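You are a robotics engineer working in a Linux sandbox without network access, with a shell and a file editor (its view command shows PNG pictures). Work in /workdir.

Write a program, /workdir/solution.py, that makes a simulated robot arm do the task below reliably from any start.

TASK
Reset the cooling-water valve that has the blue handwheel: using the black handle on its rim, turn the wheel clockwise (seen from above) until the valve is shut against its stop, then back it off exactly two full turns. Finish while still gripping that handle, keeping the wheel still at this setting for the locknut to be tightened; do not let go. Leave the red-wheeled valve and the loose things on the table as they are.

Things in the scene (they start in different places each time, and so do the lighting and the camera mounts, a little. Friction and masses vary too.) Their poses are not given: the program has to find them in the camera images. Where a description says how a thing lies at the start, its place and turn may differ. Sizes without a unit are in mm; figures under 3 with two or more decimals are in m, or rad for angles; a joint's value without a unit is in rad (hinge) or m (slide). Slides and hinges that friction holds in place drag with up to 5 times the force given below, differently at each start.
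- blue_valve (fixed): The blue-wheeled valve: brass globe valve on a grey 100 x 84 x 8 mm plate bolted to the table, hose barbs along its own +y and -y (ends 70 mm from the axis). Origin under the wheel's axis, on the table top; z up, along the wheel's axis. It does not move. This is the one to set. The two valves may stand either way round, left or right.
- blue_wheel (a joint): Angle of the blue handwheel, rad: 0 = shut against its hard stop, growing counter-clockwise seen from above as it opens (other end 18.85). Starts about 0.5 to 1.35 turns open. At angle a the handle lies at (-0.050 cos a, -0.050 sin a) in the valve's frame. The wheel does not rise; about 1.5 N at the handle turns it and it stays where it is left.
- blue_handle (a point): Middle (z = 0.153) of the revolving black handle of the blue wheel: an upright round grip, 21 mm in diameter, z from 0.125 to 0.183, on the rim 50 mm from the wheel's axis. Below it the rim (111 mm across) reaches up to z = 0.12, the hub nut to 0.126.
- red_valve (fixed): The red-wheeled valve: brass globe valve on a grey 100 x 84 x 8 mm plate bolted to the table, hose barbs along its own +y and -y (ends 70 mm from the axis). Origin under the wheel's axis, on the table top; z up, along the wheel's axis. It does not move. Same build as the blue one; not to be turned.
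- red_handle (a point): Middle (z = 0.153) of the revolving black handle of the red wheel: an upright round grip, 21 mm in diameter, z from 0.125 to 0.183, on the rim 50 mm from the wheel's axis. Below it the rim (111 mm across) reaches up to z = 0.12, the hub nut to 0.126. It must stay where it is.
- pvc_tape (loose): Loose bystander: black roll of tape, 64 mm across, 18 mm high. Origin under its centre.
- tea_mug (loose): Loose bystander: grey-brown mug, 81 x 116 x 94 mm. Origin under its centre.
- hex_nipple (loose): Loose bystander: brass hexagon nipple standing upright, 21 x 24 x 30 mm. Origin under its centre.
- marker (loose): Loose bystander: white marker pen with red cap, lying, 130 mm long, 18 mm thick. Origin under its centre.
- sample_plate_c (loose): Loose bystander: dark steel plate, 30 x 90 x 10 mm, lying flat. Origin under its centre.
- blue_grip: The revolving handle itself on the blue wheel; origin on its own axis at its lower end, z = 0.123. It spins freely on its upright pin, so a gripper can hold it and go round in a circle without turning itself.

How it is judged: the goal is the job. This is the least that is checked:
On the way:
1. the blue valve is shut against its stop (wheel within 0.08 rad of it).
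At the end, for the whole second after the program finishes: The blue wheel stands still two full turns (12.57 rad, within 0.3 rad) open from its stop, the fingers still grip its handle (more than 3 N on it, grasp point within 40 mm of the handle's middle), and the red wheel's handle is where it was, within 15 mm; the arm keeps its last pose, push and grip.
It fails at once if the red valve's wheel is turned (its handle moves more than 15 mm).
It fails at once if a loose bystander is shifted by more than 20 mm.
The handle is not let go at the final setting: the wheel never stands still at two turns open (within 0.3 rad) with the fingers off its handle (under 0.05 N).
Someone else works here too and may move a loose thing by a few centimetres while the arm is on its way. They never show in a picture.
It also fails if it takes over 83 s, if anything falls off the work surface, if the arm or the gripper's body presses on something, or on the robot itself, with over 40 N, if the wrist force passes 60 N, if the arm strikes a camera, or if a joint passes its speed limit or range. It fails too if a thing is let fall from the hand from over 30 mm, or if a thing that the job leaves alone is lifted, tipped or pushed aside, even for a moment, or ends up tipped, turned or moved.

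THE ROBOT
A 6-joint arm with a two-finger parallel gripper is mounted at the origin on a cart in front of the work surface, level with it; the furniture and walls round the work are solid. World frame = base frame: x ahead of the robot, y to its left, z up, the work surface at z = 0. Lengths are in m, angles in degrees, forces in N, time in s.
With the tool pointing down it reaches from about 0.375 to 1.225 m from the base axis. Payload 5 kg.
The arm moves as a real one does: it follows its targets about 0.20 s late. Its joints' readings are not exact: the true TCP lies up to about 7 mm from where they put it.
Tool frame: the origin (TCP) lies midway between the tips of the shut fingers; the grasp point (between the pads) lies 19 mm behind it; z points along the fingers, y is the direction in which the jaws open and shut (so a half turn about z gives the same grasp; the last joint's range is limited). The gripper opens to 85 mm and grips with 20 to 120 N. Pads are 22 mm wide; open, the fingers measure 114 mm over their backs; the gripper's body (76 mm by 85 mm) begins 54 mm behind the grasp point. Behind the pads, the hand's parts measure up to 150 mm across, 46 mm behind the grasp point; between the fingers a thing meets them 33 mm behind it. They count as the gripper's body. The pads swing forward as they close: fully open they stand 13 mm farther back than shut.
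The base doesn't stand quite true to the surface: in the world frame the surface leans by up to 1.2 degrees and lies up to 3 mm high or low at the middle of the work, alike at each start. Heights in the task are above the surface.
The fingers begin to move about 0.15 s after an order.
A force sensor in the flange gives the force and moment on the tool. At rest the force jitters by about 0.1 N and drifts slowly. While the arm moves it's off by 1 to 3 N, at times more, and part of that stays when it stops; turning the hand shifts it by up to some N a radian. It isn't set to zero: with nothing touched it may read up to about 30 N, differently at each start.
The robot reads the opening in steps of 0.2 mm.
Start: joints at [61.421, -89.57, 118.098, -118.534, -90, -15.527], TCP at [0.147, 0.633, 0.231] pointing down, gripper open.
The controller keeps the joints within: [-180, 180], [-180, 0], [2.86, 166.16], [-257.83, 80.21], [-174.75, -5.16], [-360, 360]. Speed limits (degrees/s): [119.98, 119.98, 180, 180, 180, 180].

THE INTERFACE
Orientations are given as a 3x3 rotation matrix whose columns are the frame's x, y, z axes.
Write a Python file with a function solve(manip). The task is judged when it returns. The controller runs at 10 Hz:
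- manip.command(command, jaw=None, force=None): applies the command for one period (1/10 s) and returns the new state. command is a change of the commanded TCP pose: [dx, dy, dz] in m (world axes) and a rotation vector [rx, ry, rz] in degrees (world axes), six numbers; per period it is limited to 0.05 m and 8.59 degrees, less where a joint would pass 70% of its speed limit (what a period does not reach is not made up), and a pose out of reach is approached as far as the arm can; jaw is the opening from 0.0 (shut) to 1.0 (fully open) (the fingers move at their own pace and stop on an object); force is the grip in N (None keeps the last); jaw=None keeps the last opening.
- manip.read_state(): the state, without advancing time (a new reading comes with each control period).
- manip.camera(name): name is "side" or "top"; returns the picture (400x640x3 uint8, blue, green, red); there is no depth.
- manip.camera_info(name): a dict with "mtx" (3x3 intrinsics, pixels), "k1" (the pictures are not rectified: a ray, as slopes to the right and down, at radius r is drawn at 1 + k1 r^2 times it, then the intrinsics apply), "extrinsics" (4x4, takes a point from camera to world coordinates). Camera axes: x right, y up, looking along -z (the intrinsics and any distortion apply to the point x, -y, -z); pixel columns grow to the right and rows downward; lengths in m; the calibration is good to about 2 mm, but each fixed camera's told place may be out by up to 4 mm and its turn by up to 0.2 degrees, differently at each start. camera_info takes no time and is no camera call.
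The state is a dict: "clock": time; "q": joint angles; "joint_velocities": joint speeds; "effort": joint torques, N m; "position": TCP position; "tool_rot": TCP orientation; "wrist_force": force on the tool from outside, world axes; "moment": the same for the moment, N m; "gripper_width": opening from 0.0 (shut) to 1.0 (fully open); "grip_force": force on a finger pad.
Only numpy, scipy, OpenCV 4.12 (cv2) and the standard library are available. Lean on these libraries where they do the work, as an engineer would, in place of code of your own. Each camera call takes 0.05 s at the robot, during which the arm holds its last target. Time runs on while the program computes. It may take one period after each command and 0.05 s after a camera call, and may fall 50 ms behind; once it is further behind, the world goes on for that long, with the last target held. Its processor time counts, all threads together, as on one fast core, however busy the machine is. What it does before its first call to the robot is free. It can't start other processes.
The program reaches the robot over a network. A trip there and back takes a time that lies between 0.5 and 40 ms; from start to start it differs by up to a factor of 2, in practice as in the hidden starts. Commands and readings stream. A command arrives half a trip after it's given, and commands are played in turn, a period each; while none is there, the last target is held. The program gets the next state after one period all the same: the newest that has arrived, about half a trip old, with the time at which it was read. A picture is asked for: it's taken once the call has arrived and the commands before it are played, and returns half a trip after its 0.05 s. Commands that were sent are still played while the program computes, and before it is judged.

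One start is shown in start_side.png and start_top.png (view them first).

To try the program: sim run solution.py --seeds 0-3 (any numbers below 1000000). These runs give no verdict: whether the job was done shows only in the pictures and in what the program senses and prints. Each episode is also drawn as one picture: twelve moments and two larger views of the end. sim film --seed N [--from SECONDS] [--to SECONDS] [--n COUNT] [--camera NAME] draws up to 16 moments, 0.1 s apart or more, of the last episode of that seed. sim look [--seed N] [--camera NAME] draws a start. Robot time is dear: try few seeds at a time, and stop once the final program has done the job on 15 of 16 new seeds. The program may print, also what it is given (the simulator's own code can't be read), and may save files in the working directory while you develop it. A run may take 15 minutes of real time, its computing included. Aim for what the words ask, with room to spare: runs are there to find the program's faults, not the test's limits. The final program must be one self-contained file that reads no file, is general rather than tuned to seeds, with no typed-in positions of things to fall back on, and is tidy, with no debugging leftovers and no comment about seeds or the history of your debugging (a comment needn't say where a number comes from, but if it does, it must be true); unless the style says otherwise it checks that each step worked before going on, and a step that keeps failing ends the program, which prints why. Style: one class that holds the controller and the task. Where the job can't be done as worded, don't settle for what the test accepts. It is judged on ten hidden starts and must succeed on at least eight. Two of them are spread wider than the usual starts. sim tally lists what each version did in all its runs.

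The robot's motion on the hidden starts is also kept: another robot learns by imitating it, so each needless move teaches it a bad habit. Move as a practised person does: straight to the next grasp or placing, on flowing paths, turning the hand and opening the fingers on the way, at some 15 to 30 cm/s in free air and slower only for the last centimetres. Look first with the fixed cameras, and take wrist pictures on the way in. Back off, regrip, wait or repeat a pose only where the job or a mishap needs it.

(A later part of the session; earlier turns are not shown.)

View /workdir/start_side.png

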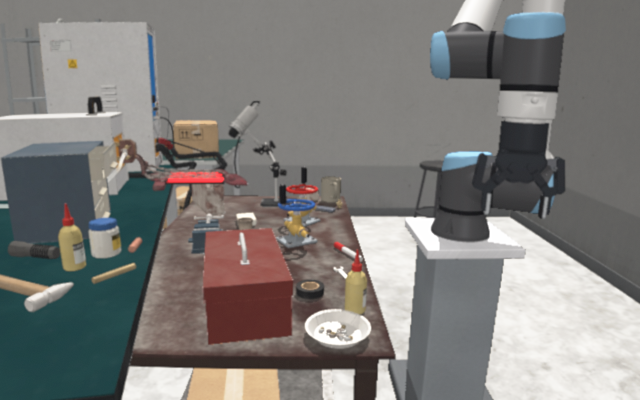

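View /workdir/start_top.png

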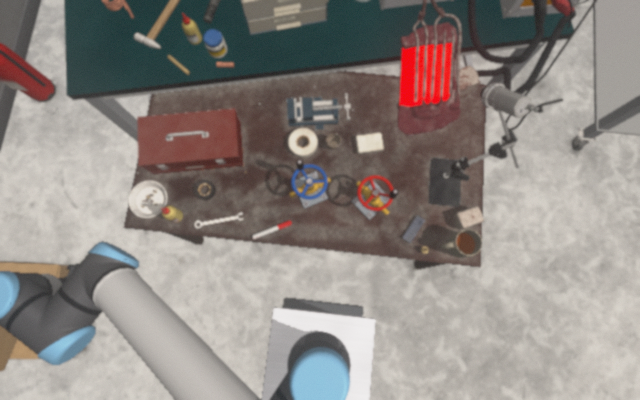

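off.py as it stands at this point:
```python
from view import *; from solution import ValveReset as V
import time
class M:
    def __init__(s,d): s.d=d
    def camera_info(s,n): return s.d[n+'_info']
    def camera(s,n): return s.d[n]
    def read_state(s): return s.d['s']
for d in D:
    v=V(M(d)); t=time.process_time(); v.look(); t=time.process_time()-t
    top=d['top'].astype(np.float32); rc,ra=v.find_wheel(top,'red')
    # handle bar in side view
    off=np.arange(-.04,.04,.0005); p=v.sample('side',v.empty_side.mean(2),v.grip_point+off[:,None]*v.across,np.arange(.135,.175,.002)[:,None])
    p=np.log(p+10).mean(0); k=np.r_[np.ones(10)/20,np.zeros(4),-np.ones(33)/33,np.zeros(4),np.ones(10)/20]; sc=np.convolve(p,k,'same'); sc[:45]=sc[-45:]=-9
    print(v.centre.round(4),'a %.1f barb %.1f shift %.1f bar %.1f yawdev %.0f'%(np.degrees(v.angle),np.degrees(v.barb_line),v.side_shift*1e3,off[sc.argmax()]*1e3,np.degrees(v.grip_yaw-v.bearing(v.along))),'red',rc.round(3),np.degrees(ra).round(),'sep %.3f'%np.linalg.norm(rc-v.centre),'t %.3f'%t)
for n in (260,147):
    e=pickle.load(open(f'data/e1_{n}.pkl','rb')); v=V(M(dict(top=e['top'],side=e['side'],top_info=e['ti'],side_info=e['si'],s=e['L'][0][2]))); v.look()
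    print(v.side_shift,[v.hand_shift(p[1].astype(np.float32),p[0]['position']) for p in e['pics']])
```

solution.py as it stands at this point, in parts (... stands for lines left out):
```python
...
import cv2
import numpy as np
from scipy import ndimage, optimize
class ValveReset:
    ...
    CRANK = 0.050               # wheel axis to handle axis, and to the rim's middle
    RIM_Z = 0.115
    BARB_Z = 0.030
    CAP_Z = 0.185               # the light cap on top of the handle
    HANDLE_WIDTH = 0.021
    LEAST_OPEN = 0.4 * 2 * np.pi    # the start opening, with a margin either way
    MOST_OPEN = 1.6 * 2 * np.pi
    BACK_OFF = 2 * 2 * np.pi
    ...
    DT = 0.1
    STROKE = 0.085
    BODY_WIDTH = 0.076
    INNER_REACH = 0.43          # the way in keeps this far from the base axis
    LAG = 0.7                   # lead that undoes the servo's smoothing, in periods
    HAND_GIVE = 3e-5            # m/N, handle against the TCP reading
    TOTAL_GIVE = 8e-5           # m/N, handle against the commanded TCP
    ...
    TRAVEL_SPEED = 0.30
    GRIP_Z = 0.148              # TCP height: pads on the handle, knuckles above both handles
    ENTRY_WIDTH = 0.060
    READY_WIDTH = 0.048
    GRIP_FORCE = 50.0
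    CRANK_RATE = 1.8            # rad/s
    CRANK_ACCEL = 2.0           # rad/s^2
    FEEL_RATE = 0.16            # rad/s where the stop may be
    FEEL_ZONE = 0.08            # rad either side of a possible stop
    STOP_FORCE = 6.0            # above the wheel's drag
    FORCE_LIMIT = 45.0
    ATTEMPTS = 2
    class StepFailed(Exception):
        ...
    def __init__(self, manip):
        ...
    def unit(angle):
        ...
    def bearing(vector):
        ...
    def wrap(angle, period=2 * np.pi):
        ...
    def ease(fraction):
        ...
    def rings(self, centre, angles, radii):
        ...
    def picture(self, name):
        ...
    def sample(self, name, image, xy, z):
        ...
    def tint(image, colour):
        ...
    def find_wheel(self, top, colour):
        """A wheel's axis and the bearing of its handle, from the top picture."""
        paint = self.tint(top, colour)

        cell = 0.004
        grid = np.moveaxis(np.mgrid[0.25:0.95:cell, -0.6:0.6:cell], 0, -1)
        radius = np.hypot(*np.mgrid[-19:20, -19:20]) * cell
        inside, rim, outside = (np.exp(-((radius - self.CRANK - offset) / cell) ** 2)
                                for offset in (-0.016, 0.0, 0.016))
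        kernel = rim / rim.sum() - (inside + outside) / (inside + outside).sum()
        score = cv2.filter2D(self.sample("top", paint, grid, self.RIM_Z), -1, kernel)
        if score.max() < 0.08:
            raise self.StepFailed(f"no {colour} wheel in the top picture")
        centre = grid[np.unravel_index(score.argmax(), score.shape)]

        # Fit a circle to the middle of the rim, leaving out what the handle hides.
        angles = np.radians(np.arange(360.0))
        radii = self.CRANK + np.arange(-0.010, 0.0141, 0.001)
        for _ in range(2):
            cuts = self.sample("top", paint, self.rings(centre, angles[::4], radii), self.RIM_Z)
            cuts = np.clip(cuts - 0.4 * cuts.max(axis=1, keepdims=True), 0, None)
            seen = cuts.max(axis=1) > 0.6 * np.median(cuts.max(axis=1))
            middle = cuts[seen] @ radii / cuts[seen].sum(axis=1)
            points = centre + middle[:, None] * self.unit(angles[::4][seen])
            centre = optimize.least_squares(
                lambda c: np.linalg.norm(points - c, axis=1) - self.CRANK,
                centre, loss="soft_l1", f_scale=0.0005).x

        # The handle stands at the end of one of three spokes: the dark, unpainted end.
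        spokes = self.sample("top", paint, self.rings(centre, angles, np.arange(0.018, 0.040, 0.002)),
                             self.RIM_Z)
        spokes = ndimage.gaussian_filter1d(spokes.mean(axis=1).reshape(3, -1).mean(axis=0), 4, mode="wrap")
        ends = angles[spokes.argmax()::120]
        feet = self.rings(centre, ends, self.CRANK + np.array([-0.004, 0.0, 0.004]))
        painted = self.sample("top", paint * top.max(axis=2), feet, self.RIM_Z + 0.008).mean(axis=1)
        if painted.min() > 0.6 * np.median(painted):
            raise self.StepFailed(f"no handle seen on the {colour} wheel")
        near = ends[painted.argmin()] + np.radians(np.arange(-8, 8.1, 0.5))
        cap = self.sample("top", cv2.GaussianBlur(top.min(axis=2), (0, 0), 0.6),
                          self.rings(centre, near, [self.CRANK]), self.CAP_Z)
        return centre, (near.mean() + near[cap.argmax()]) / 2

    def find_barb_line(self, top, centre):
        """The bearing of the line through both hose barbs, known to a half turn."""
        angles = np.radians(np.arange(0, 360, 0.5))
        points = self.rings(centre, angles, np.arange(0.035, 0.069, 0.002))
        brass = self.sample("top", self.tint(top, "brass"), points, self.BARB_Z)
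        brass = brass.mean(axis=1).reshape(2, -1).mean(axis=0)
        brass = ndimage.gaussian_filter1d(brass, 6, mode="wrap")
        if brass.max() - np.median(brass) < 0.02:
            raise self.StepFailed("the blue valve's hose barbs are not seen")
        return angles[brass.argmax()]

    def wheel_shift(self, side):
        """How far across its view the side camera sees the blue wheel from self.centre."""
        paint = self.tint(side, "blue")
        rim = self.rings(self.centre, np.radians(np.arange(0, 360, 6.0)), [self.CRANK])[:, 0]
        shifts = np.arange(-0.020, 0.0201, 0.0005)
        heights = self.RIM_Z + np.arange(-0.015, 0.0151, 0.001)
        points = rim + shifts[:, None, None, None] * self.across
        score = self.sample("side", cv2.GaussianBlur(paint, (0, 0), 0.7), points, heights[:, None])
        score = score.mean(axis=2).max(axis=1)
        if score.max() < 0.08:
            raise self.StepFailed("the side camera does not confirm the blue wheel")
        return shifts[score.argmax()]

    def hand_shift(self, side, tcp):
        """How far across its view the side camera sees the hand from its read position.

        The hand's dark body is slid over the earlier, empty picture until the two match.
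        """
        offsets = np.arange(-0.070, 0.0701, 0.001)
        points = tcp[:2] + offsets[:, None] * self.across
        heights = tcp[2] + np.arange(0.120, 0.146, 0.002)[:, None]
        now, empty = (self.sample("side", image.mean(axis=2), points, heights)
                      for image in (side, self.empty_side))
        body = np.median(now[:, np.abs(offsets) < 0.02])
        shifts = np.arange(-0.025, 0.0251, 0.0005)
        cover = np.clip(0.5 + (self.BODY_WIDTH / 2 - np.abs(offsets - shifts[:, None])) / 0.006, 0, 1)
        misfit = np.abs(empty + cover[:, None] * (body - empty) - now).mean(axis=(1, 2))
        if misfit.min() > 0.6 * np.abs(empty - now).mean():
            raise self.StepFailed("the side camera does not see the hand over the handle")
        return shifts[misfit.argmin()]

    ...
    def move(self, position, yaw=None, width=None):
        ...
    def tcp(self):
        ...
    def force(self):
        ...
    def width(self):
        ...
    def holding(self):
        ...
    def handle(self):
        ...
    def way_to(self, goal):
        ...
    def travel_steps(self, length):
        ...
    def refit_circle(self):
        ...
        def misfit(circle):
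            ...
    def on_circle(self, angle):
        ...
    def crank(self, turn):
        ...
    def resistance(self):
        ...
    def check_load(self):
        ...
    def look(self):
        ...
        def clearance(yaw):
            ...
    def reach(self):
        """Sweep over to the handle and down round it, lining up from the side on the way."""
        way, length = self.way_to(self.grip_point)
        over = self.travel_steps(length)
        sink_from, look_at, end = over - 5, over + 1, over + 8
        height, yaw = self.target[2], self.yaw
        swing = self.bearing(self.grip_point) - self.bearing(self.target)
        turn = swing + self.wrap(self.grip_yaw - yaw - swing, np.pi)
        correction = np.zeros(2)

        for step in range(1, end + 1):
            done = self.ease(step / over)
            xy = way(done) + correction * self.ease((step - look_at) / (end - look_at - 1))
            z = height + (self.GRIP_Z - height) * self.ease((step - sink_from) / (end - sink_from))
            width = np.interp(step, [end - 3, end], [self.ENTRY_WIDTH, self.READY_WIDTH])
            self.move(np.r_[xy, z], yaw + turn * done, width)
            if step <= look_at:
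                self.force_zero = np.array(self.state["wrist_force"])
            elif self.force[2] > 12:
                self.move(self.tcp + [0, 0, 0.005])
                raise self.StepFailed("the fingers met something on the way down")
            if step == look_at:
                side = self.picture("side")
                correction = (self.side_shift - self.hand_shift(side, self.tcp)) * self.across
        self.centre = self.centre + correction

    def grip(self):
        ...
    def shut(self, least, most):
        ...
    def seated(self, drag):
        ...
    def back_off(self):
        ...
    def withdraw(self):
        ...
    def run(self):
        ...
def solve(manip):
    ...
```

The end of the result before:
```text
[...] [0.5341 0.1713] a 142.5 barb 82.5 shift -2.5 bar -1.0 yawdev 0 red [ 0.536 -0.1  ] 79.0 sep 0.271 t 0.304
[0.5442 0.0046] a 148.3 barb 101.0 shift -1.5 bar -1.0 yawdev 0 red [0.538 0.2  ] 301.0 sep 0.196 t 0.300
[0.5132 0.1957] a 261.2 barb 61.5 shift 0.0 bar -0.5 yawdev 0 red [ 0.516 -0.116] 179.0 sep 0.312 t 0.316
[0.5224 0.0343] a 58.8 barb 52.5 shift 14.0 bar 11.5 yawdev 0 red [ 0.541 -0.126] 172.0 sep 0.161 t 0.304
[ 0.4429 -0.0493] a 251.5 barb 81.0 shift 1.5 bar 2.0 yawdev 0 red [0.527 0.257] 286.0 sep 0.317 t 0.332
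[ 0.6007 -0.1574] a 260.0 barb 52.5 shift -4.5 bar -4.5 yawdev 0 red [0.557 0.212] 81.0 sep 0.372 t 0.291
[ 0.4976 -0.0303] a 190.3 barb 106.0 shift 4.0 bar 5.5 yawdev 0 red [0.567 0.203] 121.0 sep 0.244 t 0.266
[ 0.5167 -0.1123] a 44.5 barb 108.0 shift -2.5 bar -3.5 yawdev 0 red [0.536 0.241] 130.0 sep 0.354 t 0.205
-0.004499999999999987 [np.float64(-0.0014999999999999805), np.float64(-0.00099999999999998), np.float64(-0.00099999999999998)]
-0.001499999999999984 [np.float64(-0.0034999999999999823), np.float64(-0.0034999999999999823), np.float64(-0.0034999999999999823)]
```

```bash
cd /workdir; sed -i 's/shifts = np.arange(-0.020, 0.0201, 0.0005)/shifts = np.arange(-0.025, 0.0251, 0.0005)/' solution.py
cat > tail.txt <<'E'


class Dev(ValveReset):
    def __init__(s,m):
        s.L=[]; s.phase=''; s.pics=[]; s.notes={}; super().__init__(m)
    def picture(s,n):
        p=super().picture(n); s.pics.append((n,p.astype(np.uint8),s.state)); return p
    def move(s,*a,**k):
        super().move(*a,**k)
        s.L.append(dict(ph=s.phase,s=s.state,t=s.target.copy(),f=s.force.copy(),c=np.array(s.centre),R=getattr(s,'radius',0),ang=s.angle,aim=getattr(s,'aim',0),pl=getattr(s,'plane',np.zeros(3))))
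    def hand_shift(s,*a):
        r=super().hand_shift(*a); s.notes['hand']=r; return r
for _n in ('reach','grip','shut','seated','back_off','withdraw'):
    def _w(s,*a,_n=_n):
        old=s.phase; s.phase=_n
        if _n=='reach': s.notes.update(a0=s.angle,c0=s.centre.copy(),side=s.side_shift)
        if _n=='back_off': s.notes.update(stop=s.angle)
        try: return getattr(ValveReset,_n)(s,*a)
        finally: s.phase=old
    setattr(Dev,_n,_w)
def solve(m):
    import pickle,time
    v=Dev(m)
    try: v.run()
    finally:
        n=v.notes; name='data/r_%d.pkl'%time.time_ns()
        pickle.dump(dict(L=v.L,pics=v.pics,n=n,cams=v.cameras,barb=getattr(v,'barb_line',0)),open(name,'wb'))
        pk={}
        for l in v.L: pk[l['ph']]=max(pk.get(l['ph'],0),round(float(np.linalg.norm(l['f'])),1))
        print(name,pk)
        if 'stop' in n:
            print('start turns %.2f stop %.1f err %.1f | side %.1f hand %.1f | c-seen'%((n['a0']-n['stop'])/2/np.pi,np.degrees(n['stop'])%360,np.degrees(v.wrap(n['stop']-v.barb_line-np.pi/2,np.pi)),n['side']*1e3,n['hand']*1e3),((v.centre-v.seen_centre)*1e3).round(1),'c',v.centre.round(3),'R %.2f'%(v.radius*1e3),v.plane.round(4),'seats',sum(l['ph']=='seated' for l in v.L))
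E
cat > tr.py <<'E'
import pickle,sys,numpy as np
np.set_printoptions(precision=1,suppress=True,linewidth=200,floatmode='fixed')
d=pickle.load(open(sys.argv[1],'rb')); c0=d['L'][-1]['c']
for l in d['L']:
    if l['ph']=='reach' and l['t'][2]>.225: continue
    s=l['s']; e=np.array([np.cos(l['ang']),np.sin(l['ang'])]); f=l['f']
    print(l['ph'][:4],'%.2f'%s['clock'],'aim %.1f ang %.1f'%(np.degrees(l['aim']),np.degrees(l['ang'])),'r,t,z',np.array([f[:2]@e,f[1]*e[0]-f[0]*e[1],f[2]]),'c',(l['c']-c0)*1e3,*(['f',f,'t',(l['t']-[*c0,0])*1e3,'w %.1f g %.0f'%(s['gripper_width']*85,s['grip_force'])] if l['ph'] in('reach','grip') else []))
E
cat solution.py tail.txt > dev.py; sim run dev.py --seeds 0,11
```

```text
seed 0: ran (24.31 s, 0.15 s of it while the program computed)
  peaks (forces smoothed over 0.04 s; joint_speed as a share of its limit): {'wrist_N': 29.2, 'joint_speed': 0.27}
  printed:
    Holding the blue wheel 1.999 turns open from its stop.
    data/r_1799219756746792263.pkl {'reach': 1.8, 'grip': 11.5, 'shut': 20.0, 'seated': 30.2, 'back_off': 16.5}
    start turns 1.28 stop 157.1 err 1.1 | side -4.5 hand -0.5 | c-seen [-0.8  1.3] c [0.58  0.212] R 50.08 [0.013  0.0009 0.1485] seats 4
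seed 11: ran (20.67 s, 0.11 s of it while the program computed)
  peaks (forces smoothed over 0.04 s; joint_speed as a share of its limit): {'wrist_N': 23.89, 'joint_speed': 0.29}
  printed:
    Holding the blue wheel 1.999 turns open from its stop.
    data/r_1799219752902411547.pkl {'reach': 1.6, 'grip': 11.2, 'shut': 14.7, 'seated': 23.6, 'back_off': 15.0}
    start turns 0.77 stop 143.1 err 0.6 | side 14.0 hand 4.5 | c-seen [-0.1  0.3] c [0.532 0.035] R 50.12 [0.0114 0.0008 0.1478] seats 4
seed 0 drawn, picture: /workdir/pics/film_20_0.png
seed 11 drawn, picture: /workdir/pics/film_20_11.png
2 run
```

```bash
cd /workdir; python3 tr.py data/r_1799219756746792263.pkl | sed 's/  */ /g'
```

View /workdir/pics/film_20_11.png

```text
reac 3.30 aim 0.0 ang 258.5 r,t,z [ 0.1 0.5 -0.3] c [ 4.8 -1.0] f [ 0.5 -0.2 -0.3] t [-10.0 -44.7 220.1] w 60.0 g 0
reac 3.40 aim 0.0 ang 258.5 r,t,z [ 0.3 -0.4 0.9] c [ 4.8 -1.0] f [-0.4 -0.3 0.9] t [ -6.4 -48.6 212.5] w 60.0 g 0
reac 3.50 aim 0.0 ang 258.5 r,t,z [-0.5 0.9 -0.6] c [ 4.8 -1.0] f [ 0.9 0.4 -0.6] t [ -5.2 -50.0 203.8] w 60.0 g 0
reac 3.60 aim 0.0 ang 258.5 r,t,z [ 1.0 -0.6 -0.4] c [ 4.8 -1.0] f [-0.7 -0.8 -0.4] t [ -5.2 -50.0 194.5] w 60.0 g 0
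reac 3.78 aim 0.0 ang 258.5 r,t,z [0.2 0.4 0.9] c [ 4.8 -1.0] f [ 0.3 -0.2 0.9] t [ -5.5 -50.0 184.9] w 60.0 g 0
reac 3.88 aim 0.0 ang 258.5 r,t,z [-0.2 0.8 0.8] c [ 4.8 -1.0] f [0.9 0.1 0.8] t [ -6.2 -50.1 175.5] w 60.0 g 0
reac 3.98 aim 0.0 ang 258.5 r,t,z [-0.5 0.0 1.1] c [ 4.8 -1.0] f [0.1 0.5 1.1] t [ -7.2 -50.2 166.8] w 60.0 g 0
reac 4.08 aim 0.0 ang 258.5 r,t,z [0.1 0.6 0.5] c [ 4.8 -1.0] f [ 0.6 -0.2 0.5] t [ -8.1 -50.2 159.3] w 60.0 g 0
reac 4.18 aim 0.0 ang 258.5 r,t,z [0.1 0.4 0.1] c [ 4.8 -1.0] f [ 0.3 -0.2 0.1] t [ -8.9 -50.3 153.3] w 60.0 g 0
reac 4.28 aim 0.0 ang 258.5 r,t,z [-0.4 0.3 -0.1] c [ 4.8 -1.0] f [ 0.3 0.3 -0.1] t [ -9.2 -50.3 149.4] w 57.6 g 0
reac 4.38 aim 0.0 ang 258.5 r,t,z [-0.2 -0.3 -0.0] c [ 4.8 -1.0] f [-0.2 0.2 -0.0] t [ -9.2 -50.3 148.0] w 53.5 g 0
grip 4.48 aim 0.0 ang 258.5 r,t,z [-0.4 0.4 0.5] c [ 0.8 -1.3] f [0.5 0.3 0.5] t [ -9.2 -50.3 148.0] w 49.7 g 0
grip 4.58 aim 0.0 ang 258.5 r,t,z [-0.1 0.6 0.3] c [ 0.8 -1.3] f [ 0.6 -0.1 0.3] t [ -9.2 -50.3 148.0] w 45.9 g 0
grip 4.68 aim 0.0 ang 258.5 r,t,z [ 0.3 -0.2 0.7] c [ 0.8 -1.3] f [-0.3 -0.3 0.7] t [ -9.2 -50.3 148.0] w 43.0 g 0
grip 4.78 aim 0.0 ang 258.5 r,t,z [0.1 0.0 0.1] c [ 0.8 -1.3] f [-0.0 -0.1 0.1] t [ -9.2 -50.3 148.0] w 39.9 g 0
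grip 4.88 aim 0.0 ang 258.5 r,t,z [0.0 0.0 0.3] c [ 0.8 -1.3] f [ 0.0 -0.0 0.3] t [ -9.2 -50.3 148.0] w 36.8 g 0
grip 4.98 aim 0.0 ang 258.5 r,t,z [-0.1 0.1 0.1] c [ 0.8 -1.3] f [0.1 0.1 0.1] t [ -9.2 -50.3 148.0] w 33.9 g 0
grip 5.08 aim 0.0 ang 258.5 r,t,z [0.1 0.1 0.4] c [ 0.8 -1.3] f [ 0.1 -0.1 0.4] t [ -9.2 -50.3 148.0] w 30.8 g 0
grip 5.18 aim 0.0 ang 258.5 r,t,z [-0.2 0.2 0.2] c [ 0.8 -1.3] f [0.2 0.1 0.2] t [ -9.2 -50.3 148.0] w 27.9 g 0
grip 5.28 aim 0.0 ang 258.5 r,t,z [0.0 0.2 0.3] c [ 0.8 -1.3] f [ 0.2 -0.1 0.3] t [ -9.2 -50.3 148.0] w 24.8 g 0
grip 5.38 aim 0.0 ang 258.5 r,t,z [-0.8 -0.1 1.2] c [ 0.8 -1.3] f [0.0 0.8 1.2] t [ -9.2 -50.3 148.0] w 22.0 g 1
grip 5.48 aim 0.0 ang 258.5 r,t,z [-5.9 -4.9 8.6] c [ 0.8 -1.3] f [-3.6 6.7 8.6] t [ -9.2 -50.3 148.0] w 19.8 g 51
grip 5.58 aim 0.0 ang 258.5 r,t,z [-5.0 -3.6 4.6] c [ 0.8 -1.3] f [-2.5 5.6 4.6] t [ -9.3 -49.8 148.3] w 19.8 g 51
grip 5.68 aim 0.0 ang 258.5 r,t,z [-3.7 -1.5 2.0] c [ 0.8 -1.3] f [-0.7 3.9 2.0] t [ -9.2 -49.8 148.3] w 19.8 g 50
grip 5.78 aim 0.0 ang 258.5 r,t,z [-2.2 -0.1 0.0] c [ 0.8 -1.3] f [0.4 2.1 0.0] t [ -9.2 -49.7 148.3] w 19.8 g 50
shut 5.88 aim 257.3 ang 258.4 r,t,z [-1.2 1.3 -0.7] c [ 0.8 -0.7]
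shut 5.98 aim 255.6 ang 258.4 r,t,z [-1.4 6.6 -5.4] c [ 0.8 -0.7]
shut 6.08 aim 253.7 ang 258.2 r,t,z [-1.2 6.7 -5.7] c [ 0.8 -0.7]
shut 6.18 aim 251.4 ang 256.8 r,t,z [-0.2 6.8 -5.0] c [ 0.8 -0.7]
shut 6.28 aim 248.8 ang 255.1 r,t,z [ 0.4 6.4 -5.3] c [ 0.7 -0.7]
shut 6.38 aim 245.9 ang 253.2 r,t,z [ 0.9 7.0 -4.8] c [ 0.6 -0.6]
shut 6.48 aim 242.4 ang 250.9 r,t,z [ 1.3 6.6 -4.7] c [ 0.4 -0.6]
shut 6.58 aim 238.2 ang 248.1 r,t,z [ 1.3 6.7 -4.6] c [ 0.3 -0.6]
shut 6.68 aim 233.2 ang 244.7 r,t,z [ 1.2 7.3 -4.7] c [ 0.2 -0.6]
shut 6.78 aim 227.3 ang 240.7 r,t,z [ 2.3 6.5 -4.3] c [ 0.2 -0.5]
shut 6.88 aim 220.4 ang 236.0 r,t,z [ 2.2 7.0 -3.1] c [ 0.1 -0.5]
shut 6.98 aim 212.2 ang 230.5 r,t,z [ 3.7 6.5 -2.3] c [ 0.1 -0.5]
shut 7.08 aim 202.9 ang 223.9 r,t,z [ 5.0 6.6 -0.2] c [ 0.1 -0.5]
shut 7.18 aim 192.6 ang 216.3 r,t,z [7.3 5.6 2.8] c [ 0.1 -0.5]
shut 7.28 aim 182.3 ang 207.5 r,t,z [9.2 5.8 5.7] c [ 0.1 -0.5]
shut 7.38 aim 172.0 ang 197.7 r,t,z [10.0 5.5 7.8] c [ 0.0 -0.5]
shut 7.48 aim 161.7 ang 187.4 r,t,z [10.3 4.9 8.7] c [ 0.0 -0.5]
shut 7.58 aim 151.4 ang 177.0 r,t,z [10.0 5.1 8.6] c [-0.0 -0.4]
shut 7.68 aim 141.1 ang 166.7 r,t,z [11.1 5.3 8.9] c [-0.0 -0.4]
shut 7.78 aim 130.9 ang 156.5 r,t,z [10.2 4.5 7.0] c [-0.1 -0.4]
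shut 7.88 aim 120.6 ang 146.2 r,t,z [10.3 5.2 7.5] c [-0.1 -0.3]
shut 7.98 aim 110.3 ang 136.0 r,t,z [10.2 5.4 6.8] c [-0.1 -0.2]
shut 8.08 aim 100.0 ang 125.7 r,t,z [9.9 4.6 6.2] c [-0.0 -0.2]
shut 8.18 aim 89.8 ang 115.4 r,t,z [8.8 5.2 5.5] c [-0.0 -0.1]
shut 8.28 aim 79.5 ang 105.2 r,t,z [7.5 5.2 4.4] c [ 0.0 -0.1]
shut 8.38 aim 69.2 ang 94.8 r,t,z [5.3 6.3 5.3] c [ 0.0 -0.1]
shut 8.48 aim 58.9 ang 84.5 r,t,z [3.1 6.0 5.5] c [ 0.0 -0.1]
shut 8.58 aim 48.5 ang 74.1 r,t,z [2.0 6.4 4.5] c [ 0.0 -0.1]
shut 8.68 aim 38.2 ang 63.8 r,t,z [0.7 6.6 4.4] c [-0.0 -0.1]
shut 8.78 aim 27.9 ang 53.5 r,t,z [1.2 6.1 4.7] c [-0.0 -0.1]
shut 8.88 aim 18.0 ang 43.2 r,t,z [0.7 6.8 3.3] c [-0.1 -0.1]
shut 8.98 aim 9.3 ang 32.9 r,t,z [0.3 6.4 3.5] c [-0.1 -0.1]
shut 9.08 aim 1.8 ang 22.9 r,t,z [-0.2 6.5 2.4] c [-0.1 -0.0]
shut 9.18 aim -4.4 ang 13.7 r,t,z [0.7 6.2 1.5] c [-0.1 -0.0]
shut 9.28 aim -8.9 ang 5.7 r,t,z [1.2 6.2 0.4] c [-0.1 -0.0]
shut 9.38 aim -12.3 ang -1.1 r,t,z [ 1.4 6.5 -1.1] c [-0.2 -0.0]
shut 9.48 aim -14.8 ang -6.3 r,t,z [ 1.8 6.2 -1.5] c [-0.1 -0.0]
shut 9.58 aim -16.7 ang -10.2 r,t,z [ 1.4 6.2 -1.5] c [-0.1 -0.0]
shut 9.68 aim -18.2 ang -13.1 r,t,z [ 1.8 5.9 -1.9] c [-0.1 -0.0]
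shut 9.78 aim -19.3 ang -15.3 r,t,z [ 1.6 6.0 -2.1] c [-0.1 -0.0]
shut 9.88 aim -20.2 ang -17.0 r,t,z [ 1.7 6.1 -2.1] c [-0.1 -0.0]
shut 9.98 aim -21.1 ang -18.2 r,t,z [ 1.5 6.2 -2.0] c [-0.1 -0.0]
shut 10.08 aim -22.0 ang -19.2 r,t,z [ 1.4 6.9 -2.1] c [-0.1 -0.0]
shut 10.18 aim -22.9 ang -20.1 r,t,z [ 1.7 6.7 -2.3] c [-0.1 -0.0]
shut 10.28 aim -23.8 ang -21.0 r,t,z [ 1.9 6.6 -2.3] c [-0.1 -0.1]
shut 10.38 aim -24.7 ang -21.9 r,t,z [ 1.3 6.4 -2.2] c [-0.1 -0.1]
shut 10.48 aim -25.7 ang -22.8 r,t,z [ 1.6 6.9 -2.3] c [-0.1 -0.1]
shut 10.58 aim -26.6 ang -23.7 r,t,z [ 1.4 6.6 -2.3] c [-0.1 -0.1]
shut 10.68 aim -27.5 ang -24.7 r,t,z [ 1.8 6.8 -2.2] c [-0.1 -0.1]
shut 10.78 aim -28.4 ang -25.6 r,t,z [ 1.3 6.3 -2.1] c [-0.1 -0.1]
shut 10.88 aim -29.4 ang -26.5 r,t,z [ 1.2 6.7 -1.9] c [-0.1 -0.1]
shut 10.98 aim -30.7 ang -27.4 r,t,z [ 1.7 6.8 -2.8] c [-0.1 -0.1]
shut 11.08 aim -32.5 ang -28.4 r,t,z [ 1.7 6.4 -3.3] c [-0.1 -0.1]
shut 11.18 aim -34.8 ang -29.6 r,t,z [ 1.6 6.6 -3.5] c [-0.1 -0.1]
shut 11.28 aim -37.9 ang -31.2 r,t,z [ 1.8 6.4 -3.5] c [-0.1 -0.1]
shut 11.38 aim -42.1 ang -33.3 r,t,z [ 1.9 6.6 -3.4] c [-0.1 -0.1]
shut 11.48 aim -47.4 ang -36.1 r,t,z [ 2.7 6.8 -4.6] c [-0.1 -0.1]
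shut 11.58 aim -53.9 ang -39.8 r,t,z [ 3.5 6.9 -4.8] c [-0.1 -0.1]
shut 11.68 aim -61.5 ang -44.6 r,t,z [ 4.5 6.7 -4.6] c [-0.1 -0.2]
shut 11.78 aim -70.2 ang -50.6 r,t,z [ 5.6 7.0 -5.9] c [-0.1 -0.2]
shut 11.88 aim -80.1 ang -57.7 r,t,z [ 5.9 6.2 -7.1] c [-0.1 -0.2]
shut 11.98 aim -90.4 ang -66.0 r,t,z [ 6.5 6.4 -7.0] c [-0.1 -0.3]
shut 12.08 aim -100.6 ang -75.4 r,t,z [ 6.2 6.3 -6.3] c [-0.1 -0.3]
shut 12.18 aim -110.9 ang -85.4 r,t,z [ 5.5 6.4 -6.0] c [-0.1 -0.3]
shut 12.28 aim -121.3 ang -95.8 r,t,z [ 5.1 6.4 -5.2] c [-0.1 -0.3]
shut 12.38 aim -131.6 ang -106.0 r,t,z [ 5.0 5.9 -4.1] c [-0.1 -0.3]
shut 12.48 aim -141.9 ang -116.3 r,t,z [ 4.4 6.5 -1.4] c [-0.1 -0.3]
shut 12.58 aim -152.2 ang -126.6 r,t,z [ 4.5 6.4 -0.8] c [-0.1 -0.3]
shut 12.68 aim -162.1 ang -136.9 r,t,z [5.4 6.3 0.2] c [-0.1 -0.4]
shut 12.78 aim -170.8 ang -147.2 r,t,z [4.4 6.0 1.0] c [-0.1 -0.4]
shut 12.88 aim -178.3 ang -157.3 r,t,z [3.5 5.9 0.8] c [-0.1 -0.4]
shut 12.98 aim -184.4 ang -166.4 r,t,z [2.6 6.5 0.8] c [-0.0 -0.4]
shut 13.08 aim -188.9 ang -174.4 r,t,z [1.5 6.1 1.3] c [-0.0 -0.4]
shut 13.18 aim -192.3 ang -181.1 r,t,z [1.8 6.1 1.3] c [-0.0 -0.4]
shut 13.28 aim -194.9 ang -186.3 r,t,z [1.9 7.0 1.3] c [-0.0 -0.4]
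shut 13.38 aim -196.8 ang -190.2 r,t,z [1.8 6.3 1.7] c [-0.0 -0.4]
shut 13.48 aim -198.2 ang -193.1 r,t,z [2.4 6.1 2.3] c [-0.1 -0.4]
shut 13.58 aim -199.2 ang -195.3 r,t,z [1.6 6.4 2.6] c [-0.1 -0.3]
shut 13.68 aim -200.1 ang -196.9 r,t,z [1.3 6.4 2.5] c [-0.1 -0.3]
shut 13.78 aim -201.1 ang -198.2 r,t,z [1.2 6.2 2.6] c [-0.1 -0.3]
shut 13.88 aim -202.0 ang -199.2 r,t,z [1.4 6.2 2.6] c [-0.1 -0.3]
shut 13.98 aim -202.9 ang -200.1 r,t,z [1.8 6.4 3.2] c [-0.1 -0.3]
shut 14.08 aim -203.8 ang -201.0 r,t,z [1.6 6.3 3.1] c [-0.1 -0.3]
shut 14.18 aim -204.7 ang -201.9 r,t,z [1.3 6.4 3.1] c [-0.1 -0.3]
shut 14.28 aim -205.6 ang -202.8 r,t,z [ 3.1 17.9 8.4] c [-0.1 -0.3]
seat 14.38 aim -204.3 ang -202.9 r,t,z [ 4.6 26.8 13.2] c [-0.1 -0.3]
seat 14.48 aim -204.3 ang -203.0 r,t,z [ 3.8 23.9 11.7] c [-0.1 -0.3]
seat 14.58 aim -204.3 ang -202.9 r,t,z [ 2.2 19.3 8.1] c [-0.1 -0.3]
seat 14.68 aim -204.3 ang -202.9 r,t,z [ 1.6 17.3 6.6] c [-0.1 -0.3]
back 14.78 aim -203.2 ang -202.9 r,t,z [ 1.2 15.4 5.7] c [-0.1 -0.3]
back 14.88 aim -200.9 ang -202.9 r,t,z [-0.5 5.2 0.4] c [-0.1 -0.3]
back 14.98 aim -197.5 ang -202.9 r,t,z [-2.1 -6.5 -5.9] c [-0.1 -0.3]
back 15.08 aim -192.9 ang -202.2 r,t,z [-1.5 -7.0 -4.8] c [-0.1 -0.3]
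back 15.18 aim -187.2 ang -199.3 r,t,z [-1.5 -7.2 -4.2] c [-0.1 -0.3]
back 15.28 aim -180.3 ang -195.3 r,t,z [-1.4 -7.1 -3.5] c [-0.1 -0.3]
back 15.38 aim -172.3 ang -190.0 r,t,z [ 0.2 -6.3 -2.2] c [-0.1 -0.3]
back 15.48 aim -163.1 ang -183.6 r,t,z [ 2.1 -6.8 0.6] c [-0.1 -0.2]
back 15.58 aim -152.7 ang -176.1 r,t,z [ 3.5 -6.1 3.0] c [-0.1 -0.2]
back 15.68 aim -142.4 ang -167.5 r,t,z [ 6.0 -5.8 6.4] c [-0.0 -0.2]
back 15.78 aim -132.1 ang -157.7 r,t,z [ 8.5 -5.4 8.2] c [-0.0 -0.2]
back 15.88 aim -121.8 ang -147.5 r,t,z [ 9.7 -5.0 9.0] c [-0.0 -0.2]
back 15.98 aim -111.5 ang -137.2 r,t,z [10.3 -5.2 8.4] c [-0.1 -0.3]
back 16.08 aim -101.2 ang -126.8 r,t,z [10.0 -4.6 7.1] c [-0.1 -0.3]
back 16.18 aim -90.9 ang -116.5 r,t,z [ 9.6 -4.8 5.3] c [-0.1 -0.3]
back 16.28 aim -80.6 ang -106.2 r,t,z [ 8.4 -5.7 3.5] c [-0.1 -0.4]
back 16.38 aim -70.3 ang -95.9 r,t,z [ 6.7 -5.8 3.0] c [-0.1 -0.4]
back 16.48 aim -59.9 ang -85.6 r,t,z [ 4.7 -5.7 2.8] c [-0.1 -0.4]
back 16.58 aim -49.6 ang -75.2 r,t,z [ 3.2 -6.4 3.3] c [-0.1 -0.4]
back 16.68 aim -39.3 ang -64.9 r,t,z [ 1.8 -7.0 3.6] c [-0.1 -0.4]
back 16.78 aim -28.9 ang -54.6 r,t,z [ 0.9 -6.9 4.6] c [-0.1 -0.4]
back 16.88 aim -18.6 ang -44.2 r,t,z [ 1.1 -6.6 5.1] c [-0.1 -0.4]
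back 16.98 aim -8.3 ang -33.9 r,t,z [ 0.9 -6.4 4.3] c [-0.2 -0.4]
back 17.08 aim 2.0 ang -23.6 r,t,z [ 1.5 -6.9 3.1] c [-0.2 -0.4]
back 17.18 aim 12.4 ang -13.3 r,t,z [ 2.8 -6.2 -0.1] c [-0.2 -0.5]
back 17.28 aim 22.7 ang -3.1 r,t,z [ 5.1 -5.8 -2.3] c [-0.2 -0.4]
back 17.38 aim 33.0 ang 7.2 r,t,z [ 7.0 -6.5 -4.8] c [-0.1 -0.4]
back 17.48 aim 43.3 ang 17.4 r,t,z [ 8.5 -5.7 -6.8] c [-0.1 -0.4]
back 17.58 aim 53.6 ang 27.7 r,t,z [ 9.6 -5.2 -7.6] c [-0.1 -0.3]
back 17.68 aim 63.8 ang 38.1 r,t,z [10.2 -4.6 -7.6] c [-0.1 -0.3]
back 17.78 aim 74.1 ang 48.4 r,t,z [10.6 -5.3 -7.2] c [-0.1 -0.2]
back 17.88 aim 84.4 ang 58.8 r,t,z [10.8 -5.6 -7.5] c [-0.1 -0.2]
back 17.98 aim 94.7 ang 69.1 r,t,z [ 9.9 -5.0 -7.1] c [-0.1 -0.1]
back 18.08 aim 105.1 ang 79.5 r,t,z [ 9.4 -5.9 -6.6] c [-0.1 -0.1]
back 18.18 aim 115.4 ang 89.9 r,t,z [ 7.6 -5.4 -6.3] c [-0.1 -0.0]
back 18.28 aim 125.7 ang 100.2 r,t,z [ 6.0 -6.9 -5.4] c [-0.1 -0.0]
back 18.38 aim 136.0 ang 110.5 r,t,z [ 5.4 -7.2 -3.8] c [-0.1 -0.0]
back 18.48 aim 146.3 ang 120.8 r,t,z [ 3.9 -6.3 -4.5] c [-0.1 -0.0]
back 18.58 aim 156.6 ang 131.2 r,t,z [ 3.4 -6.5 -3.6] c [-0.1 -0.0]
back 18.68 aim 166.9 ang 141.5 r,t,z [ 3.4 -6.4 -2.9] c [-0.1 -0.0]
back 18.78 aim 177.3 ang 151.8 r,t,z [ 2.4 -7.0 -1.0] c [-0.1 -0.0]
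back 18.88 aim 187.6 ang 162.1 r,t,z [ 2.0 -6.8 -0.1] c [-0.1 -0.0]
back 18.98 aim 197.9 ang 172.4 r,t,z [ 3.7 -6.1 1.1] c [-0.0 -0.0]
back 19.08 aim 208.2 ang 182.7 r,t,z [ 5.7 -6.1 3.7] c [-0.0 0.0]
back 19.18 aim 218.5 ang 192.9 r,t,z [ 8.3 -5.6 6.4] c [-0.0 0.0]
back 19.28 aim 228.9 ang 203.1 r,t,z [10.1 -5.5 7.5] c [-0.0 -0.0]
back 19.38 aim 239.2 ang 213.4 r,t,z [10.8 -5.2 8.2] c [-0.0 -0.0]
back 19.48 aim 249.5 ang 223.7 r,t,z [11.6 -5.1 7.5] c [-0.0 -0.1]
back 19.58 aim 259.8 ang 234.0 r,t,z [10.6 -4.6 6.0] c [-0.0 -0.1]
back 19.68 aim 270.1 ang 244.4 r,t,z [10.3 -5.1 3.9] c [-0.0 -0.1]
back 19.78 aim 280.4 ang 254.6 r,t,z [ 9.3 -4.8 2.7] c [-0.0 -0.2]
back 19.88 aim 290.7 ang 264.9 r,t,z [ 7.5 -5.8 1.7] c [-0.0 -0.2]
back 19.98 aim 301.0 ang 275.2 r,t,z [ 6.1 -5.7 1.7] c [-0.0 -0.2]
back 20.08 aim 311.3 ang 285.6 r,t,z [ 3.8 -6.1 1.0] c [-0.0 -0.2]
back 20.18 aim 321.6 ang 295.9 r,t,z [ 2.9 -6.5 2.0] c [-0.0 -0.2]
back 20.28 aim 331.9 ang 306.2 r,t,z [ 1.3 -7.3 3.9] c [-0.0 -0.2]
back 20.38 aim 342.3 ang 316.6 r,t,z [ 0.3 -6.7 4.0] c [-0.1 -0.2]
back 20.48 aim 352.6 ang 327.0 r,t,z [-0.4 -7.1 4.1] c [-0.1 -0.2]
back 20.58 aim 362.9 ang 337.3 r,t,z [-0.1 -6.5 3.7] c [-0.1 -0.2]
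back 20.68 aim 373.2 ang 347.6 r,t,z [ 1.1 -7.0 1.9] c [-0.1 -0.2]
back 20.78 aim 383.5 ang 357.8 r,t,z [ 1.2 -7.0 0.4] c [-0.2 -0.2]
back 20.88 aim 393.9 ang 368.1 r,t,z [ 3.3 -6.6 -1.6] c [-0.2 -0.3]
back 20.98 aim 404.2 ang 378.4 r,t,z [ 4.8 -6.7 -3.0] c [-0.2 -0.2]
back 21.08 aim 414.5 ang 388.7 r,t,z [ 6.9 -6.6 -5.0] c [-0.1 -0.2]
back 21.18 aim 424.8 ang 399.0 r,t,z [ 8.2 -5.6 -5.9] c [-0.1 -0.2]
back 21.28 aim 435.1 ang 409.3 r,t,z [ 9.8 -4.9 -6.5] c [-0.1 -0.2]
back 21.38 aim 445.4 ang 419.7 r,t,z [ 9.2 -5.5 -6.8] c [-0.1 -0.1]
back 21.48 aim 455.7 ang 430.1 r,t,z [ 8.8 -5.6 -6.8] c [-0.1 -0.1]
back 21.58 aim 466.0 ang 440.5 r,t,z [ 8.4 -5.5 -6.3] c [-0.1 -0.1]
back 21.68 aim 476.3 ang 450.8 r,t,z [ 7.5 -6.1 -5.4] c [-0.2 -0.0]
back 21.78 aim 485.4 ang 461.1 r,t,z [ 5.7 -6.7 -4.7] c [-0.2 -0.0]
back 21.88 aim 493.4 ang 471.4 r,t,z [ 3.1 -6.5 -3.8] c [-0.2 -0.0]
back 21.98 aim 500.3 ang 481.0 r,t,z [ 1.8 -6.3 -4.2] c [-0.2 -0.0]
back 22.08 aim 506.0 ang 489.5 r,t,z [-0.2 -6.8 -3.4] c [-0.1 -0.0]
back 22.18 aim 510.6 ang 496.8 r,t,z [-1.0 -6.9 -4.3] c [-0.1 -0.0]
back 22.28 aim 514.0 ang 503.0 r,t,z [-1.5 -6.9 -3.9] c [-0.1 -0.0]
back 22.38 aim 516.3 ang 508.1 r,t,z [-2.0 -7.1 -3.8] c [-0.1 -0.0]
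back 22.48 aim 517.4 ang 511.9 r,t,z [-2.2 -6.3 -3.5] c [-0.1 -0.0]
back 22.58 aim 517.4 ang 514.7 r,t,z [-2.3 -6.5 -3.5] c [-0.0 -0.0]
back 22.68 aim 517.4 ang 516.3 r,t,z [-2.3 -6.5 -3.5] c [-0.0 -0.0]
back 22.78 aim 517.4 ang 516.8 r,t,z [-2.1 -6.4 -3.3] c [-0.0 -0.0]
back 22.88 aim 517.4 ang 516.9 r,t,z [-1.6 -6.0 -2.8] c [0.0 0.0]
back 22.98 aim 517.4 ang 516.9 r,t,z [-0.1 -3.7 -0.6] c [0.0 0.0]
```

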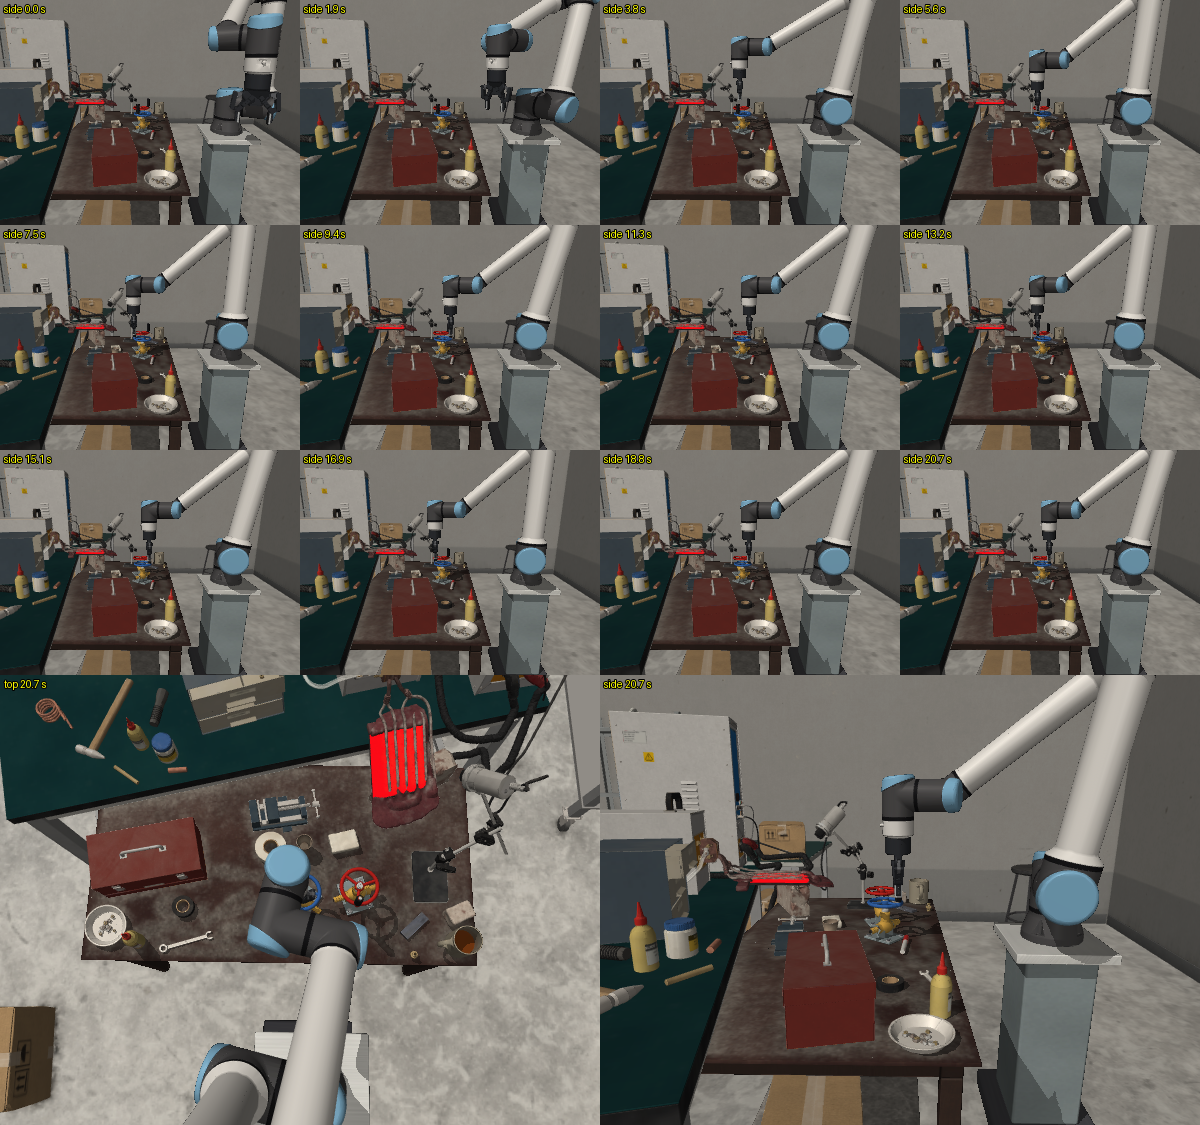

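```bash
cd /workdir; python3 - <<'E'
s=open('solution.py').read()
s=s.replace("LAG = 0.7 ","LAG = 0.9 ")
s=s.replace("""        swing = self.bearing(self.grip_point) - self.bearing(self.target)
        turn = swing + self.wrap(self.grip_yaw - yaw - swing, np.pi)
""","""        turn = self.wrap(self.grip_yaw - yaw, np.pi)
""")
open('solution.py','w').write(s)
import re
t=s.replace('        if score.max() < 0.08:\n            raise self.StepFailed(f"no','        s2=score.copy(); i,j=np.unravel_index(score.argmax(),score.shape); s2[max(0,i-20):i+20,j-20:j+20]=0; print(colour,"%.3f/%.3f"%(score.max(),s2.max()),end=" ")\n        if score.max() < 0.08:\n            raise self.StepFailed(f"no')
t=t.replace('        if painted.min() >','        print("h%.2f"%(painted.min()/np.median(painted)),end=" ")\n        if painted.min() >')
t=t.replace('        if brass.max() -','        print("br%.3f"%(brass.max()-np.median(brass)),end=" ")\n        if brass.max() -')
t=t.replace('        if score.max() < 0.08:\n            raise self.StepFailed("the side','        print("side%.3f"%score.max())\n        if score.max() < 0.08:\n            raise self.StepFailed("the side')
t=t.replace('        if misfit.min() >','        print("hand%.2f"%(misfit.min()/np.abs(empty-now).mean()))\n        if misfit.min() >')
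open('marg.py','w').write(t)
E
sed 's/from solution/from marg/; s/^    print(v.centre.*//; s/; rc,ra=.*//' off.py > off2.py; python3 off2.py
cat > stress.txt <<'E'
_look=ValveReset.look; _hs=ValveReset.hand_shift
def look(s):
    _look(s); s.k=getattr(s,'k',0)+1
    key=int(round(np.degrees(s.angle)/10))
    d={26:.010,17:-.011,19:.011}.get(key,0)
    s.centre=s.centre+d*s.along; s.grip_point=s.grip_point+d*s.along
    if key==25 and s.k==1: s.side_shift+=.03
    if key==19: s.side_shift+=.005
    print('inject',key,d)
ValveReset.look=look
E
cat solution.py tail.txt stress.txt > dev.py; sim run dev.py --seeds 13,4,14,12
```

```text
blue 0.202/0.043 h0.06 br0.155 red 0.217/0.080 h0.01 side0.280
blue 0.190/0.054 h0.05 br0.125 red 0.211/0.080 h0.03 side0.208
blue 0.179/0.045 h0.01 br0.179 red 0.228/0.080 h0.07 side0.255
blue 0.208/0.041 h0.03 br0.127 red 0.218/0.078 h0.00 side0.253
blue 0.214/0.056 h0.03 br0.086 red 0.222/0.081 h0.02 side0.256
blue 0.200/0.074 h0.04 br0.157 red 0.234/0.082 h0.00 side0.228
blue 0.181/0.044 h0.01 br0.141 red 0.204/0.082 h0.00 side0.237
blue 0.213/0.049 h0.03 br0.089 red 0.238/0.083 h0.01 side0.213
blue 0.186/0.053 h0.05 br0.100 red 0.227/0.086 h0.03 side0.182
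blue 0.212/0.049 h0.05 br0.086 red 0.225/0.083 h0.01 side0.176
blue 0.185/0.034 h0.00 br0.165 red 0.197/0.079 h0.00 side0.171
blue 0.207/0.069 h0.03 br0.122 red 0.221/0.084 h0.00 side0.204
blue 0.198/0.048 h0.04 br0.086 red 0.215/0.081 h0.02 side0.260
blue 0.186/0.035 h0.01 br0.081 red 0.207/0.084 h0.03 side0.261
blue 0.202/0.054 h0.05 br0.102 red 0.212/0.080 h0.02 side0.204
blue 0.172/0.038 h0.03 br0.125 red 0.210/0.088 h0.02 side0.234
blue 0.202/0.043 h0.06 br0.155 red 0.217/0.080 h0.01 side0.279
hand0.07
hand0.06
hand0.06
-0.004499999999999983 [np.float64(-0.0014999999999999805), np.float64(-0.00099999999999998), np.float64(-0.00099999999999998)]
blue 0.208/0.041 h0.03 br0.127 red 0.218/0.078 h0.00 side0.253
hand0.21
hand0.15
hand0.17
-0.0014999999999999805 [np.float64(-0.0034999999999999823), np.float64(-0.0034999999999999823), np.float64(-0.0034999999999999823)]
seed 13: ran (26.21 s, 0.13 s of it while the program computed)
  peaks (forces smoothed over 0.04 s; joint_speed as a share of its limit): {'wrist_N': 41.33, 'joint_speed': 0.34}
  printed:
    inject 26 0.01
    Holding the blue wheel 1.999 turns open from its stop.
    data/r_1799219899708157150.pkl {'reach': 1.7, 'grip': 43.5, 'shut': 14.4, 'seated': 22.7, 'back_off': 14.0}
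    start turns 1.32 stop 143.6 err 1.1 | side -4.5 hand -4.0 | c-seen [-5.4 10. ] c [ 0.595 -0.157] R 50.08 [ 0.0122 -0.0006  0.149 ] seats 4
seed 4: ran (22.92 s, 0.17 s of it while the program computed)
  peaks (forces smoothed over 0.04 s; joint_speed as a share of its limit): {'wrist_N': 27.14, 'joint_speed': 0.29}
  printed:
    inject 13 0
    Holding the blue wheel 2.000 turns open from its stop.
    data/r_1799219882599599113.pkl {'reach': 2.3, 'grip': 10.9, 'shut': 16.9, 'seated': 28.1, 'back_off': 14.9}
    start turns 0.96 stop 146.5 err 0.5 | side 6.0 hand 0.5 | c-seen [0.4 0.6] c [0.529 0.13 ] R 50.14 [0.0125 0.0011 0.1486] seats 4
seed 14: ran (23.95 s)
  peaks (forces smoothed over 0.04 s; joint_speed as a share of its limit): {'wrist_N': 25.62, 'joint_speed': 0.33}
  printed:
    inject 19 0.011
    Holding the blue wheel 1.999 turns open from its stop.
    data/r_1799219896699917190.pkl {'reach': 2.0, 'grip': 10.5, 'shut': 15.2, 'seated': 25.8, 'back_off': 15.8}
    start turns 0.98 stop 195.7 err -0.3 | side 9.0 hand 2.5 | c-seen [0.  5.7] c [ 0.504 -0.036] R 50.20 [ 0.0107 -0.0009  0.1489] seats 4
seed 12: ran (38.02 s, 0.05 s of it while the program computed)
  peaks (forces smoothed over 0.04 s; joint_speed as a share of its limit): {'wrist_N': 24.04, 'joint_speed': 0.33}
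  printed:
    inject 25 0
    Attempt 1 failed: no handle between the fingers (opening 0.0 mm).
    inject 25 0
    Holding the blue wheel 2.000 turns open from its stop.
    data/r_1799219911353304579.pkl {'reach': 2.2, 'grip': 22.7, 'withdraw': 1.6, 'shut': 16.2, 'seated': 25.2, 'back_off': 13.7}
    start turns 1.22 stop 172.1 err 1.1 | side 1.5 hand -0.5 | c-seen [ 6.4 -3.4] c [ 0.451 -0.053] R 50.20 [ 9.800e-03 -1.000e-04  1.489e-01] seats 4
seed 4 drawn, picture: /workdir/pics/film_24_4.png
seed 12 drawn, picture: /workdir/pics/film_24_12.png
seed 13 drawn, picture: /workdir/pics/film_24_13.png
seed 14 drawn, picture: /workdir/pics/film_24_14.png
4 run
```

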